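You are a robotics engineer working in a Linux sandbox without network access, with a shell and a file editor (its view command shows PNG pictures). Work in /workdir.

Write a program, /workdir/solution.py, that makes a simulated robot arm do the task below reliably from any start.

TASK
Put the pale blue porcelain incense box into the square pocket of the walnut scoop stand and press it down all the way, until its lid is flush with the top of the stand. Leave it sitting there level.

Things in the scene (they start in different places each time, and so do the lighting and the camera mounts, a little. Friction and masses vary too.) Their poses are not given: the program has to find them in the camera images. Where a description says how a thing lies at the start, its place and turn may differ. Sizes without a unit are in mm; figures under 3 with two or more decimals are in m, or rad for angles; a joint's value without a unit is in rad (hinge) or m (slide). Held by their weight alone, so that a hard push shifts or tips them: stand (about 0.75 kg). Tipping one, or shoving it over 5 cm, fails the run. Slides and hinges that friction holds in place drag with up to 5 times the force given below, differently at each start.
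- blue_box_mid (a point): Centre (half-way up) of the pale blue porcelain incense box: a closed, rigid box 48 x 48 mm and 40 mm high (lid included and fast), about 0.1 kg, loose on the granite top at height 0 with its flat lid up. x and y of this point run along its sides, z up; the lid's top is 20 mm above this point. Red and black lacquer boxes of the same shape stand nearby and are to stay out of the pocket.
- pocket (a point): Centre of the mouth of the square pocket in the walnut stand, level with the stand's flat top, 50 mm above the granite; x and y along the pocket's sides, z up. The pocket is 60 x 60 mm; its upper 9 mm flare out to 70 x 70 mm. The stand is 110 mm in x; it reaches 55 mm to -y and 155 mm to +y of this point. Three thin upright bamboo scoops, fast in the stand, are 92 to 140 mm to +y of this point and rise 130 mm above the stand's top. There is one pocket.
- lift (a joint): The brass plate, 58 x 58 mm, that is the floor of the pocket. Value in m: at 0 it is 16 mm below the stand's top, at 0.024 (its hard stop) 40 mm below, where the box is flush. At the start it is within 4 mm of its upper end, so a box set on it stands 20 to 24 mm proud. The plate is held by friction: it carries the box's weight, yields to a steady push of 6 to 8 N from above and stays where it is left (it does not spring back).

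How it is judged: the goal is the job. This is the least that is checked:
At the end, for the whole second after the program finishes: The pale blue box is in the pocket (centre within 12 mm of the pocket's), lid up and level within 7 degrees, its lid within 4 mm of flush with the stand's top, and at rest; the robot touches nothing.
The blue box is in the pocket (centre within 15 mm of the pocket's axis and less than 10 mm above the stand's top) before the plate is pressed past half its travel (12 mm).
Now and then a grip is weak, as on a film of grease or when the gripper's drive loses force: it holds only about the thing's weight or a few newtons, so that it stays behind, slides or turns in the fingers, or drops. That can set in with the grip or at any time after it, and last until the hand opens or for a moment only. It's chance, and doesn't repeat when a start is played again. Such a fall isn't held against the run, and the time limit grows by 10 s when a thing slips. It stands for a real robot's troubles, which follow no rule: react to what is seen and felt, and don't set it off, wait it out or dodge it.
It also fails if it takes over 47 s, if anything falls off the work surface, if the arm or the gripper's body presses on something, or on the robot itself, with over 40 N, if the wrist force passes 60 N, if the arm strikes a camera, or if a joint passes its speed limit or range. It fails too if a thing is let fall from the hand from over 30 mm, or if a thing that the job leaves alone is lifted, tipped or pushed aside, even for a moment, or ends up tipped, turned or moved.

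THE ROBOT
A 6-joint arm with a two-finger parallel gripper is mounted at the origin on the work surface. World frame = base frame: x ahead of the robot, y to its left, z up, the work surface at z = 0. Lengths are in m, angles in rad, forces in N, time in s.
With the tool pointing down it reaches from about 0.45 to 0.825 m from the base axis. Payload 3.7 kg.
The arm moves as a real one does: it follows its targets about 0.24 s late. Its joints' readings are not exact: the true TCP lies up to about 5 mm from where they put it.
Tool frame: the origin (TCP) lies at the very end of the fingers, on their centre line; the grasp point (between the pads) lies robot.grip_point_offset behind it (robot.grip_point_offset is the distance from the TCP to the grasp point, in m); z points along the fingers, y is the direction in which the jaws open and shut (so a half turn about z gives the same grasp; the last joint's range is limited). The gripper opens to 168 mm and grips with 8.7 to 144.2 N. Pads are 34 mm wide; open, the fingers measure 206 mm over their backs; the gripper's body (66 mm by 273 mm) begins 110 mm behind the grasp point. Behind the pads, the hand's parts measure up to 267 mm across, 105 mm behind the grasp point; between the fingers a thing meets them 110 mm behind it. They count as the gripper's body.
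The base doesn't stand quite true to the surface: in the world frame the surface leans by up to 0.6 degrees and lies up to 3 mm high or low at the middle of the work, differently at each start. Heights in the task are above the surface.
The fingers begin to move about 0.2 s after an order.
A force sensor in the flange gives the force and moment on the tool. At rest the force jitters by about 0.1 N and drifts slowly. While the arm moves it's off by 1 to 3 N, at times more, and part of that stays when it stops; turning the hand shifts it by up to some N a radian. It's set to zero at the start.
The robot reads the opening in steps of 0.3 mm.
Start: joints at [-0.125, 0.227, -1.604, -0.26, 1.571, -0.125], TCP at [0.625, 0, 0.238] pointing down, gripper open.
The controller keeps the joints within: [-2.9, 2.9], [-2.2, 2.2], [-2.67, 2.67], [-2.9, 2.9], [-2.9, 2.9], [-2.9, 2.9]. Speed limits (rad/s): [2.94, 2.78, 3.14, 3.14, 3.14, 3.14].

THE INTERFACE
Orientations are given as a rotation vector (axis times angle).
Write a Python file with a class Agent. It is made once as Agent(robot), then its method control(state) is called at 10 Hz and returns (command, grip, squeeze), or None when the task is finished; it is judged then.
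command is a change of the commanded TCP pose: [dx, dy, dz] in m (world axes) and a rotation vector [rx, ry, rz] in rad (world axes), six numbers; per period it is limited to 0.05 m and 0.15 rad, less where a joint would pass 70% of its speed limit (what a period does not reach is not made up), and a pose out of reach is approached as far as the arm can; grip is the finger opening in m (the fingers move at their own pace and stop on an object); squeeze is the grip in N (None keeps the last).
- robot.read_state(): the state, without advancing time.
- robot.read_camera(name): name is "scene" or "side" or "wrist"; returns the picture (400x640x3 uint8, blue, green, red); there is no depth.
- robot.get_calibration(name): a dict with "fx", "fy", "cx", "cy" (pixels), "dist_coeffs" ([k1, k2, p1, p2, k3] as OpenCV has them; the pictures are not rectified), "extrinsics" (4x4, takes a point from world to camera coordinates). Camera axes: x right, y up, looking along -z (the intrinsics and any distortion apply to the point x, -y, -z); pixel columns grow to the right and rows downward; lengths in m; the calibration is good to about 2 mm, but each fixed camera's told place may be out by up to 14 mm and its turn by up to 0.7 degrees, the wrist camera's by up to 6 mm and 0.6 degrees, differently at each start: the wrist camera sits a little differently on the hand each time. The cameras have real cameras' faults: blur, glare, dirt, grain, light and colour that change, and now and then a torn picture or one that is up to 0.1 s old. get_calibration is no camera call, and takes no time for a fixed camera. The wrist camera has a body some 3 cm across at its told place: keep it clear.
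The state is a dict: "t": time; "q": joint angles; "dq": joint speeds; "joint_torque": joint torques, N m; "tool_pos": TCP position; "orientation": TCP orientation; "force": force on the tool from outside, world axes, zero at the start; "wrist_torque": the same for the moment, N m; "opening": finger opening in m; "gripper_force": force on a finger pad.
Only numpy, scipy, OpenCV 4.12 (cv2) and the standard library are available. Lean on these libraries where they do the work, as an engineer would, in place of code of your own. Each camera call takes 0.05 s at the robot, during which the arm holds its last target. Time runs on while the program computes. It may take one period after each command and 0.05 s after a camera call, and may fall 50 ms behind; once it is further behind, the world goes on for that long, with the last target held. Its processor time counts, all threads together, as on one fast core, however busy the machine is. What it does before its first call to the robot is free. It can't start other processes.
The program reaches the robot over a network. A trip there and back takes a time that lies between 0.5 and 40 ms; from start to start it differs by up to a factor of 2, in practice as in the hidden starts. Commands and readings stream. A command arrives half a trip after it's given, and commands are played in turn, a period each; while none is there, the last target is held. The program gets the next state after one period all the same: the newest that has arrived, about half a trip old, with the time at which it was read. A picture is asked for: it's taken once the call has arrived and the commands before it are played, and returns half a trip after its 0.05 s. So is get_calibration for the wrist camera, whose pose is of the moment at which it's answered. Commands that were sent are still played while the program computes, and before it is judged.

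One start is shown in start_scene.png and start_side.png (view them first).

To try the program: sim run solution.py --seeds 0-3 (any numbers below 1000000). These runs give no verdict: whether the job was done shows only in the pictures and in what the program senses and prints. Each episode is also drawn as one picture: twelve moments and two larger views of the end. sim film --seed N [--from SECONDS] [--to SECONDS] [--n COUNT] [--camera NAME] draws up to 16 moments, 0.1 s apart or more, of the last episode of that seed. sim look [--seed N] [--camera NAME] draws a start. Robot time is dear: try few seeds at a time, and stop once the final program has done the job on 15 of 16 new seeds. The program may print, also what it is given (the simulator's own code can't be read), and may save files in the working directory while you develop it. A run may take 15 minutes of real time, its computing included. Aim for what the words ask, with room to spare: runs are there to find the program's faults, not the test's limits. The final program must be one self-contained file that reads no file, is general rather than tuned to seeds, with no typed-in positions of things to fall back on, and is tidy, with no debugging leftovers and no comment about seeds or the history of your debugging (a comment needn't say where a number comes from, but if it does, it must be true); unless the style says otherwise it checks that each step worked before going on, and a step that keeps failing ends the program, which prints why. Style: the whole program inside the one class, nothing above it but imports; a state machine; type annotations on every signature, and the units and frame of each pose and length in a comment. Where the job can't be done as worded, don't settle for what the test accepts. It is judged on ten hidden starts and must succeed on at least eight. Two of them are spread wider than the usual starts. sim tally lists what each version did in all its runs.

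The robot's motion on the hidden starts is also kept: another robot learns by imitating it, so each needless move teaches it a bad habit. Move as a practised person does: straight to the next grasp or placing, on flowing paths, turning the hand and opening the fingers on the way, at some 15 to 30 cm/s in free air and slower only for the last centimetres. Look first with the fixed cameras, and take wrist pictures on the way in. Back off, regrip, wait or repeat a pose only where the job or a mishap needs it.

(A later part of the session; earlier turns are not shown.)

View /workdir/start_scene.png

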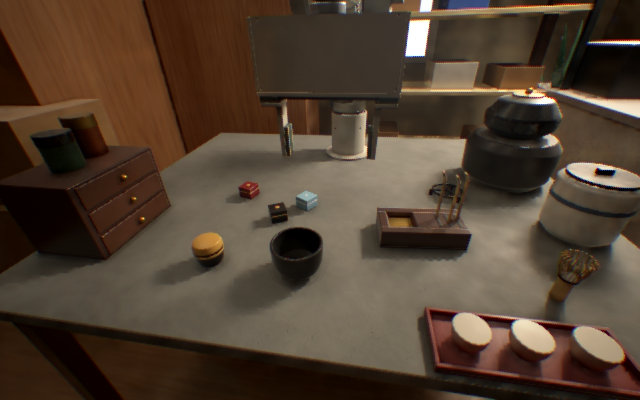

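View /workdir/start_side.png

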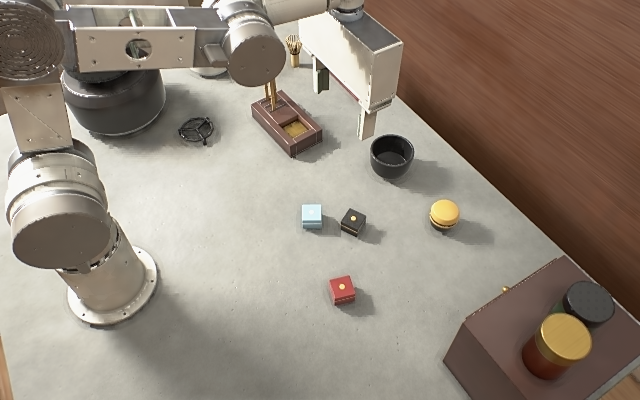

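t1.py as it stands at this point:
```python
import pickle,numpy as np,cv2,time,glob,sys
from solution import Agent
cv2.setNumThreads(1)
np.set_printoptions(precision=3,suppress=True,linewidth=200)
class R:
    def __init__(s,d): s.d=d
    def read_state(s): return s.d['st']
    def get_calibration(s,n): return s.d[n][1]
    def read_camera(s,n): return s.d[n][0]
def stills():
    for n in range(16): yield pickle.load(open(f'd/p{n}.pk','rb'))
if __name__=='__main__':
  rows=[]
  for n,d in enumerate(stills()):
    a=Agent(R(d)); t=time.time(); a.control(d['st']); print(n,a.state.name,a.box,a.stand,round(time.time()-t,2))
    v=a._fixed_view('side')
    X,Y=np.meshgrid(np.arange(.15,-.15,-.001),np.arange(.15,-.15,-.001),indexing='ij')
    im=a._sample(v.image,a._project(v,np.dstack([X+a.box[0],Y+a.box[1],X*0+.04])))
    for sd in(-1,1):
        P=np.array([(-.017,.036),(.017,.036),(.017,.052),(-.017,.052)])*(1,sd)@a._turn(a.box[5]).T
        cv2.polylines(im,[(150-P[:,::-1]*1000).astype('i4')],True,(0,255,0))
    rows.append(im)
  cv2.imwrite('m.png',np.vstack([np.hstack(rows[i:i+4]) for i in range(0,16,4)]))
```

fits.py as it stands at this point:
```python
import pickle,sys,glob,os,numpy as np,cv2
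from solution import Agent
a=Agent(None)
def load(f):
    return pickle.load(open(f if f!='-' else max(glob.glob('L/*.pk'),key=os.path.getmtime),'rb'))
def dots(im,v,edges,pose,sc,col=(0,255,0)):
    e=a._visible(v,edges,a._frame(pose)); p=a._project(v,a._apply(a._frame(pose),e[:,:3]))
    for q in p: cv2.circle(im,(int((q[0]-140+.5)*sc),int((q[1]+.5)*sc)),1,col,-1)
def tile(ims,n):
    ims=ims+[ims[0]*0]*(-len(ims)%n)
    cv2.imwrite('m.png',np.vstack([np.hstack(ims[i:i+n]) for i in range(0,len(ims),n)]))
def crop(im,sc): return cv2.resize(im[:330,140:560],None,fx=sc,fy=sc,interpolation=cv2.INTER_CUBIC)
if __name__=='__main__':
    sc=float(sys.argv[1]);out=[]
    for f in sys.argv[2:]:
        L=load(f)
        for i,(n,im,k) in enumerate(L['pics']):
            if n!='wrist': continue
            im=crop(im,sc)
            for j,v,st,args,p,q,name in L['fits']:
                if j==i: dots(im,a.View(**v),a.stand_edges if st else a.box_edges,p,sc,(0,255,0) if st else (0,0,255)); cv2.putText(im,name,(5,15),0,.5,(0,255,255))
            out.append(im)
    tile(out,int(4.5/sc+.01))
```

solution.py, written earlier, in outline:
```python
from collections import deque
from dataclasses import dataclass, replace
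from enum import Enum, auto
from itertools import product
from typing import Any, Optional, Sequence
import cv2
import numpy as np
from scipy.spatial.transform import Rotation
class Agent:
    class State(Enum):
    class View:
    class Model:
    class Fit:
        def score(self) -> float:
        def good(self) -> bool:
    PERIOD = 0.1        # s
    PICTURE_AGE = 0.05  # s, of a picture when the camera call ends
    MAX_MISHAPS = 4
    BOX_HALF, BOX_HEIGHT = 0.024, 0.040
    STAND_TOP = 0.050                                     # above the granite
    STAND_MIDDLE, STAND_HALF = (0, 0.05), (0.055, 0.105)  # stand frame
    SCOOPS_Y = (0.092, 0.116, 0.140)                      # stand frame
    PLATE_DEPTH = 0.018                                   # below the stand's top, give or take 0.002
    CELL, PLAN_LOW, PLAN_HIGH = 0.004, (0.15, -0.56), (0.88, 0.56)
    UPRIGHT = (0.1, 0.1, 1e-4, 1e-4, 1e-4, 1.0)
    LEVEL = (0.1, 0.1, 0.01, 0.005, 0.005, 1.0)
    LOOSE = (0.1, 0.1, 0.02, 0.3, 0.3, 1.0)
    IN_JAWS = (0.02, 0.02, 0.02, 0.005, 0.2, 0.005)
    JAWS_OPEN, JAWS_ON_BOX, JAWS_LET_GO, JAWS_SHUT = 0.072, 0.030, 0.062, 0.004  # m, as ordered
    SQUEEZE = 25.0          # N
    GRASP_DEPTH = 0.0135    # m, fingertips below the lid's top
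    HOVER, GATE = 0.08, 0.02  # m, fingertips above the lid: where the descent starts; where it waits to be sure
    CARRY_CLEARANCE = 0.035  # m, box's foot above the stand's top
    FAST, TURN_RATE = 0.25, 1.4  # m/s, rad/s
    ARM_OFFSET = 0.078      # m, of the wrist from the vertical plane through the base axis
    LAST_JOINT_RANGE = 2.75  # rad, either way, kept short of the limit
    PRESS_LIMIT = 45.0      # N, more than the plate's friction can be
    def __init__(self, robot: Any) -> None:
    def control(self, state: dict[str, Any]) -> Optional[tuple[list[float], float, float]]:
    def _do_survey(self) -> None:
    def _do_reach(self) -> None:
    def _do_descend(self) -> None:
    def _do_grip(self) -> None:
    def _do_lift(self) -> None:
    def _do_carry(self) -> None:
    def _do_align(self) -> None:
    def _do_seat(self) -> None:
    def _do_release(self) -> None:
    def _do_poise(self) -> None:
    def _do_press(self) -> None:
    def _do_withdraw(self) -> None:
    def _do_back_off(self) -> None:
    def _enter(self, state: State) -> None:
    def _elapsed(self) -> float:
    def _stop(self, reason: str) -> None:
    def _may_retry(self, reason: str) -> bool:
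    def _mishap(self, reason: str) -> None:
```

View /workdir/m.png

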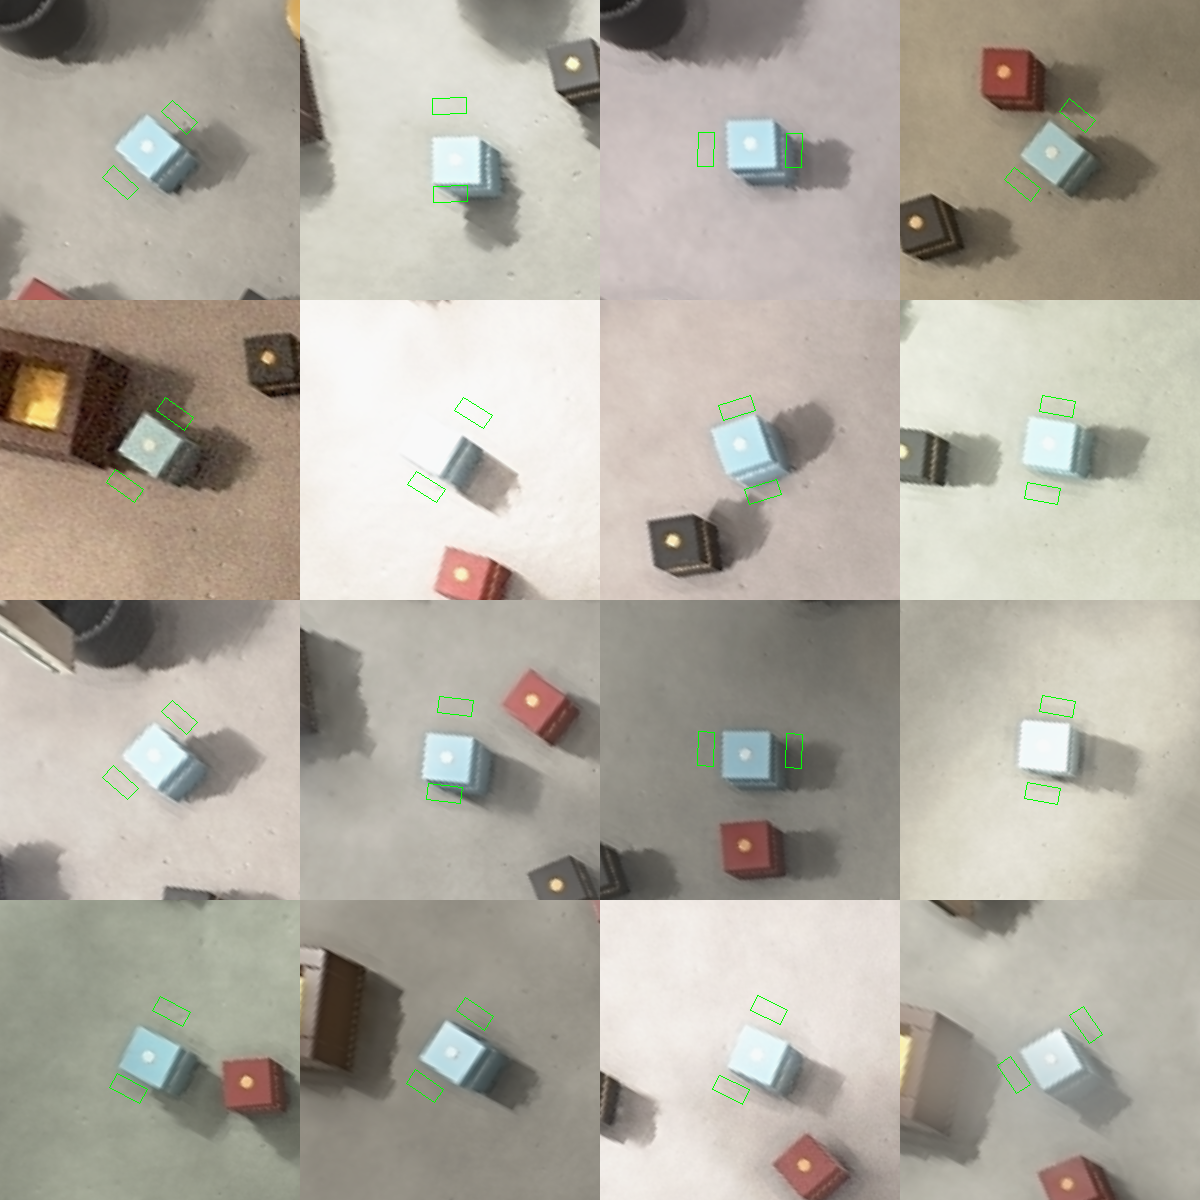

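```bash
cd /workdir; rm L/*; cat solution.py wrap.py > dev.py; sim run dev.py --seeds 1,4,11 || sim run dev.py --seeds 1-1
cat > fits.py <<'E'
import pickle,sys,glob,os,numpy as np,cv2
from solution import Agent
from t1 import R,stills
a=Agent(R(next(stills())))
def load(f): return pickle.load(open(f,'rb'))
def last(n): return sorted(glob.glob('L/*.pk'),key=os.path.getmtime)[-n:]
def view(L,f):
    v=a._view(L['pics'][f[0]][1],L['cal']['wrist'],f[1]); v.hand=f[2]; v.clear=np.unpackbits(f[3]).reshape(400,640).astype('f4'); return v
def dots(im,v,m,pose,sc,col):
    e=a._facing(v,m.edges,pose); p=a._project(v,a._apply(a._frame(pose),e[:,:3]))
    for q in p[a._sample(v.clear,p[None])[0]>.99]: cv2.circle(im,(int((q[0]-190+.5)*sc),int((q[1]+.5)*sc)),1,col,-1)
def tile(ims,n):
    ims=ims+[ims[0]*0]*(-len(ims)%n)
    cv2.imwrite('m.png',np.vstack([np.hstack(ims[i:i+n]) for i in range(0,len(ims),n)]))
def crop(im,sc): return cv2.resize(im[:320,190:510],None,fx=sc,fy=sc,interpolation=cv2.INTER_CUBIC)
if __name__=='__main__':
    sc=float(sys.argv[1]);out=[]
    for fn in (last(int(sys.argv[2])) if sys.argv[2].isdigit() else sys.argv[2:]):
        L=load(fn)
        for i,(n,im,k) in enumerate(L['pics']):
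            if n!='wrist': continue
            im=crop(im,sc)
            for kind in('box','held','stand'):
                F=[f for f in L['fits'] if f[0]==i and f[4]==kind]
                if not F: continue
                f=max(F,key=lambda f:f[7]+.4*f[8])
                dots(im,view(L,f),a.stand_model if kind=='stand' else a.box_model,f[6],sc,(0,255,0) if kind=='stand' else (0,0,255)); cv2.putText(im,f[9]+' '+fn[2:-3],(5,15),0,.5,(0,255,255))
            out.append(im)
    tile(out,int(6.3/sc+.01))
E
python3 fits.py 1.25 3
```

View /workdir/m.png

```text
seed 1: ran (13.4 s, 0.38 s of it while the program computed)
  peaks (forces smoothed over 0.04 s; joint_speed as a share of its limit): {'wrist_N': 33.09, 'joint_speed': 0.48}
  printed:
    0.03 REACH [ 0.6246  0.0001  0.238  -0.    ] [ 0.5406 -0.0491  0.04   -0.     -0.      1.5946] [ 0.6168  0.1758  0.05   -0.     -0.      0.2121]
          box [ 0.5336 -0.0431  0.0422 -0.0003  0.0002  1.5654] 0.69 0.58
          box [ 0.5323 -0.044   0.0414 -0.0005  0.0016  1.5244] 0.62 0.58
          box [ 0.5311 -0.0453  0.0357 -0.0018  0.0021  1.6277] 0.68 0.58
          box [ 0.5336 -0.0455  0.0402  0.0004  0.0014  1.573 ] 0.74 0.55
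    3.61 LIFT [ 0.5347 -0.0457  0.0281  1.573 ]
          held [0.0011 0.004  0.0138 0.0006 0.0194 0.0005] 0.88 0.68
          stand [ 0.6143  0.1887  0.0508 -0.0005 -0.0005  0.215 ] 0.53 0.62
          held [0.0011 0.0039 0.0138 0.0009 0.0251 0.0016] 0.89 0.70
          stand [0.6116 0.1875 0.0474 0.0001 0.0006 0.2135] 0.61 0.54
    5.87 SEAT [0.6175 0.1815 0.0975 1.7826]
    7.17 RELEASE [0.6169 0.1884 0.0585 1.7827] push 8.1
          box [ 0.6128  0.1898  0.0768  0.0315 -0.0077  1.7742] 0.87 0.67
    8.66 PRESS [0.6158 0.1882 0.0855 1.7827]
    11.36 WITHDRAW [0.6181 0.1887 0.0525 1.7828] push 24.1
    Done: the box is in the pocket, pressed 18 mm down to the stop.
    LOG L/14354893.pk
seed 4: ran (12.67 s, 0.34 s of it while the program computed)
  peaks (forces smoothed over 0.04 s; joint_speed as a share of its limit): {'wrist_N': 46.17, 'joint_speed': 0.45}
  printed:
    0.02 REACH [0.6248 0.     0.2383 0.    ] [ 0.4977 -0.0064  0.04    0.      0.      0.9702] [ 0.5471  0.1103  0.05   -0.      0.     -0.205 ]
          box [ 0.5172 -0.0014  0.0415 -0.0002  0.0023  0.9505] 0.78 0.60
          box [ 0.5171 -0.0012  0.0416 -0.0003  0.0023  0.9446] 0.78 0.60
          box [ 0.5227 -0.0008  0.043  -0.0001  0.      1.2213] 0.33 0.58
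          box [ 0.5164 -0.0014  0.0402 -0.0001  0.0038  0.9525] 0.88 0.61
    3.38 LIFT [ 0.5171 -0.0015  0.0276  0.9524]
          held [-0.0019 -0.0005  0.0095  0.0002 -0.0197  0.0019] 0.89 0.69
          stand [ 0.5694  0.1186  0.0504 -0.0007  0.0004 -0.2059] 0.54 0.65
          held [-0.0021 -0.0007  0.0096  0.0001 -0.0449  0.002 ] 0.82 0.73
          stand [ 0.5684  0.1152  0.0514 -0.0001  0.0008 -0.2131] 0.64 0.61
    5.17 SEAT [0.562  0.1158 0.0962 1.362 ]
    6.85 RELEASE [0.569  0.1156 0.0585 1.3556] push 10.7
          box [0.5699 0.1169 0.0755 0.0072 0.0369 1.3664] 0.93 0.74
    8.23 PRESS [0.5678 0.1155 0.0809 1.3556]
    10.63 WITHDRAW [0.5712 0.1158 0.0556 1.3556] push 36.7
    Done: the box is in the pocket, pressed 18 mm down to the stop.
    LOG L/14355410.pk
seed 11: ran (30.64 s, 1.57 s of it while the program computed)
  peaks (forces smoothed over 0.04 s; joint_speed as a share of its limit): {'wrist_N': 7.15, 'joint_speed': 0.39}
  printed:
    0.03 REACH [ 0.6248  0.      0.2384 -0.    ] [ 0.3402 -0.3592  0.04    0.     -0.      1.4056] [ 0.4852  0.2408  0.05    0.     -0.     -0.2471]
          box [ 0.3366 -0.3736  0.0293 -0.0011  0.0014  1.493 ] 0.78 0.57
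          box [ 0.3348 -0.3648  0.0446 -0.      0.      1.1632] 0.20 0.56
          box [ 0.3366 -0.3735  0.0293 -0.0011  0.0014  1.4929] 0.78 0.57
          box [ 0.3428 -0.3653  0.031  -0.001   0.0002  1.4785] 0.86 0.57
          box [ 0.3434 -0.3642  0.0351 -0.0014  0.0005  1.4691] 0.85 0.58
    4.82 LIFT [ 0.3437 -0.3645  0.0241  1.4691]
          held [-0.001  -0.0032  0.0098 -0.0012 -0.019   0.0009] 0.88 0.65
          stand [ 0.4908  0.2404  0.0485 -0.0004  0.0005 -0.2458] 0.58 0.54
          held [ 0.0012 -0.003   0.0123 -0.0018  0.032   0.0023] 0.89 0.66
          stand [ 0.4894  0.2388  0.048  -0.0009  0.0002 -0.2462] 0.62 -0.05
          held [ 0.001  -0.0031  0.0116 -0.0026  0.0302  0.0036] 0.89 0.66
          stand [ 0.492   0.2472  0.0471 -0.0008 -0.0003 -0.243 ] 0.51 -0.01
          held [ 0.0012 -0.003   0.0125 -0.0039  0.0326  0.0038] 0.89 0.66
          stand [ 0.4895  0.2388  0.0479 -0.0002 -0.0003 -0.2462] 0.64 -0.17
          held [ 0.0012 -0.003   0.0124 -0.0052  0.0317  0.0043] 0.90 0.66
          stand [ 0.4865  0.2266  0.0479 -0.     -0.     -0.2452] 0.44 -0.00
          held [ 0.0012 -0.003   0.0124 -0.0063  0.0317  0.0053] 0.90 0.67
          stand [ 0.4894  0.2388  0.0471  0.0019 -0.0004 -0.2461] 0.64 -0.17
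          held [ 0.0012 -0.003   0.0124 -0.0076  0.0315  0.0056] 0.90 0.66
          stand [ 0.4895  0.2389  0.0476  0.0013 -0.0003 -0.2456] 0.62 -0.18
    9.3 s: the wrist camera does not show the held box over the pocket; trying again.
    10.43 REACH [0.4892 0.2417 0.1172 1.3206] [ 0.5025  0.2285  0.081  -0.      0.      1.387 ] [ 0.4908  0.2404  0.0485 -0.0004  0.0005 -0.2458]
          box [ 0.4908  0.2381  0.0679 -0.009   0.022   1.3442] 0.91 0.67
          box [0.4907 0.2383 0.0681 0.0022 0.0199 1.3265] 0.92 0.67
          box [ 0.4908  0.2381  0.0681 -0.0083  0.0217  1.3436] 0.91 0.67
          box [0.4907 0.2381 0.0683 0.0043 0.014  1.326 ] 0.92 0.67
          box [0.4884 0.2443 0.0911 0.0099 0.0366 1.3471] 0.76 0.67
          box [ 0.4905  0.2386  0.0688 -0.0045  0.0158  1.3286] 0.91 0.67
    13.08 LIFT [0.4912 0.2387 0.0573 1.3287]
          held [-0.001  -0.003   0.0092  0.      0.0156  0.0025] 0.89 0.65
          held [-0.0011 -0.0029  0.0086  0.0006  0.0168  0.0047] 0.89 0.63
          held [-0.0011 -0.0029  0.0087  0.0006  0.0162  0.0059] 0.89 0.66
          held [-0.0012 -0.003   0.0084 -0.0005  0.0166  0.0061] 0.89 0.67
          held [-0.0011 -0.0029  0.0086 -0.0005  0.0165  0.0071] 0.89 0.66
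          held [-0.0011 -0.0029  0.0087 -0.0008  0.0166  0.0081] 0.89 0.64
          held [-0.0011 -0.0029  0.0088 -0.001   0.0167  0.0085] 0.90 0.64
    15.3 s: the wrist camera does not show the held box over the pocket; trying again.
    16.14 REACH [0.4886 0.2418 0.1179 1.3182] [ 0.5019  0.2262  0.081  -0.      0.      1.3684] [ 0.4897  0.2389  0.0483 -0.001   0.     -0.2455]
          box [ 0.487   0.236   0.0687 -0.0263  0.0257  1.3555] 0.91 0.67
          box [0.4871 0.2362 0.0695 0.0112 0.0224 1.3371] 0.92 0.67
          box [ 0.487   0.2361  0.0689 -0.0242  0.0258  1.3539] 0.91 0.67
          box [ 0.487   0.2361  0.069  -0.0233  0.0259  1.3535] 0.91 0.67
          box [ 0.4866  0.2366  0.0666 -0.02    0.0158  1.3415] 0.92 0.66
    18.77 LIFT [0.4873 0.2367 0.056  1.3415]
          held [-0.0003 -0.0031  0.009  -0.0008  0.0143  0.0015] 0.88 0.65
          held [-0.0003 -0.0031  0.0088 -0.0017  0.016   0.0022] 0.89 0.65
          held [-0.0003 -0.0031  0.0087 -0.0025  0.0157  0.0029] 0.89 0.64
          held [-0.0004 -0.0031  0.0087 -0.0034  0.0149  0.0035] 0.89 0.65
          held [-0.0004 -0.0031  0.0087 -0.0044  0.0145  0.0039] 0.89 0.65
          held [-0.0004 -0.003   0.0085 -0.0054  0.0141  0.0043] 0.90 0.65
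          held [-0.0004 -0.003   0.0088 -0.0062  0.0143  0.005 ] 0.90 0.65
    20.3 s: the wrist camera does not show the held box over the pocket; trying again.
    21.12 REACH [0.4881 0.2409 0.118  1.3213] [ 0.5004  0.2271  0.081  -0.      0.      1.3419] [ 0.4897  0.2389  0.0483 -0.001   0.     -0.2455]
          box [ 0.4891  0.2356  0.0668 -0.0059  0.0158  1.3245] 0.92 0.67
          box [ 0.489   0.2356  0.0669 -0.0044  0.0139  1.3248] 0.92 0.67
          box [0.489  0.2372 0.0721 0.0608 0.0161 1.3362] 0.76 0.67
          box [ 0.4889  0.236   0.0652 -0.0101  0.0165  1.3252] 0.92 0.66
    23.73 LIFT [0.4896 0.2361 0.0551 1.3253]
          held [-0.0003 -0.0031  0.0098 -0.001   0.0282  0.0009] 0.88 0.65
          held [-0.0007 -0.003   0.008  -0.001   0.0261  0.0023] 0.89 0.64
          held [-0.0007 -0.0031  0.0079 -0.002   0.025   0.0027] 0.89 0.64
          held [-0.0004 -0.003   0.0091 -0.0021  0.0281  0.0047] 0.89 0.64
          held [-0.0005 -0.003   0.0089 -0.0021  0.0276  0.0066] 0.89 0.66
          held [-0.0007 -0.0031  0.0079 -0.0028  0.0262  0.0071] 0.89 0.65
          held [-0.0002 -0.0029  0.0099 -0.0041  0.0299  0.0071] 0.90 0.65
    25.4 s: the wrist camera does not show the held box over the pocket; trying again.
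    26.19 REACH [0.488  0.2413 0.1179 1.3208] [ 0.4972  0.2277  0.081  -0.      0.      1.3549] [ 0.4915  0.2469  0.048   0.0001 -0.0003 -0.2453]
          box [ 0.4864  0.2362  0.0647 -0.0114  0.0196  1.3407] 0.91 0.67
          box [ 0.4866  0.236   0.064  -0.0117  0.0223  1.349 ] 0.89 0.67
          box [ 0.4864  0.2363  0.065  -0.0077  0.0204  1.3398] 0.91 0.67
          box [ 0.4846  0.2413  0.0835 -0.0049  0.0312  1.3436] 0.62 0.66
          box [ 0.4863  0.2359  0.0632 -0.0212  0.0142  1.3411] 0.92 0.65
    28.80 LIFT [0.487  0.236  0.0541 1.3411]
    Giving up: the box slipped out of the fingers, after 4 earlier mishaps.
    LOG L/14378599.pk
seed 1 drawn, picture: /workdir/pics/film_23_1.png
seed 4 drawn, picture: /workdir/pics/film_23_4.png
seed 11 drawn, picture: /workdir/pics/film_23_11.png
3 run
```

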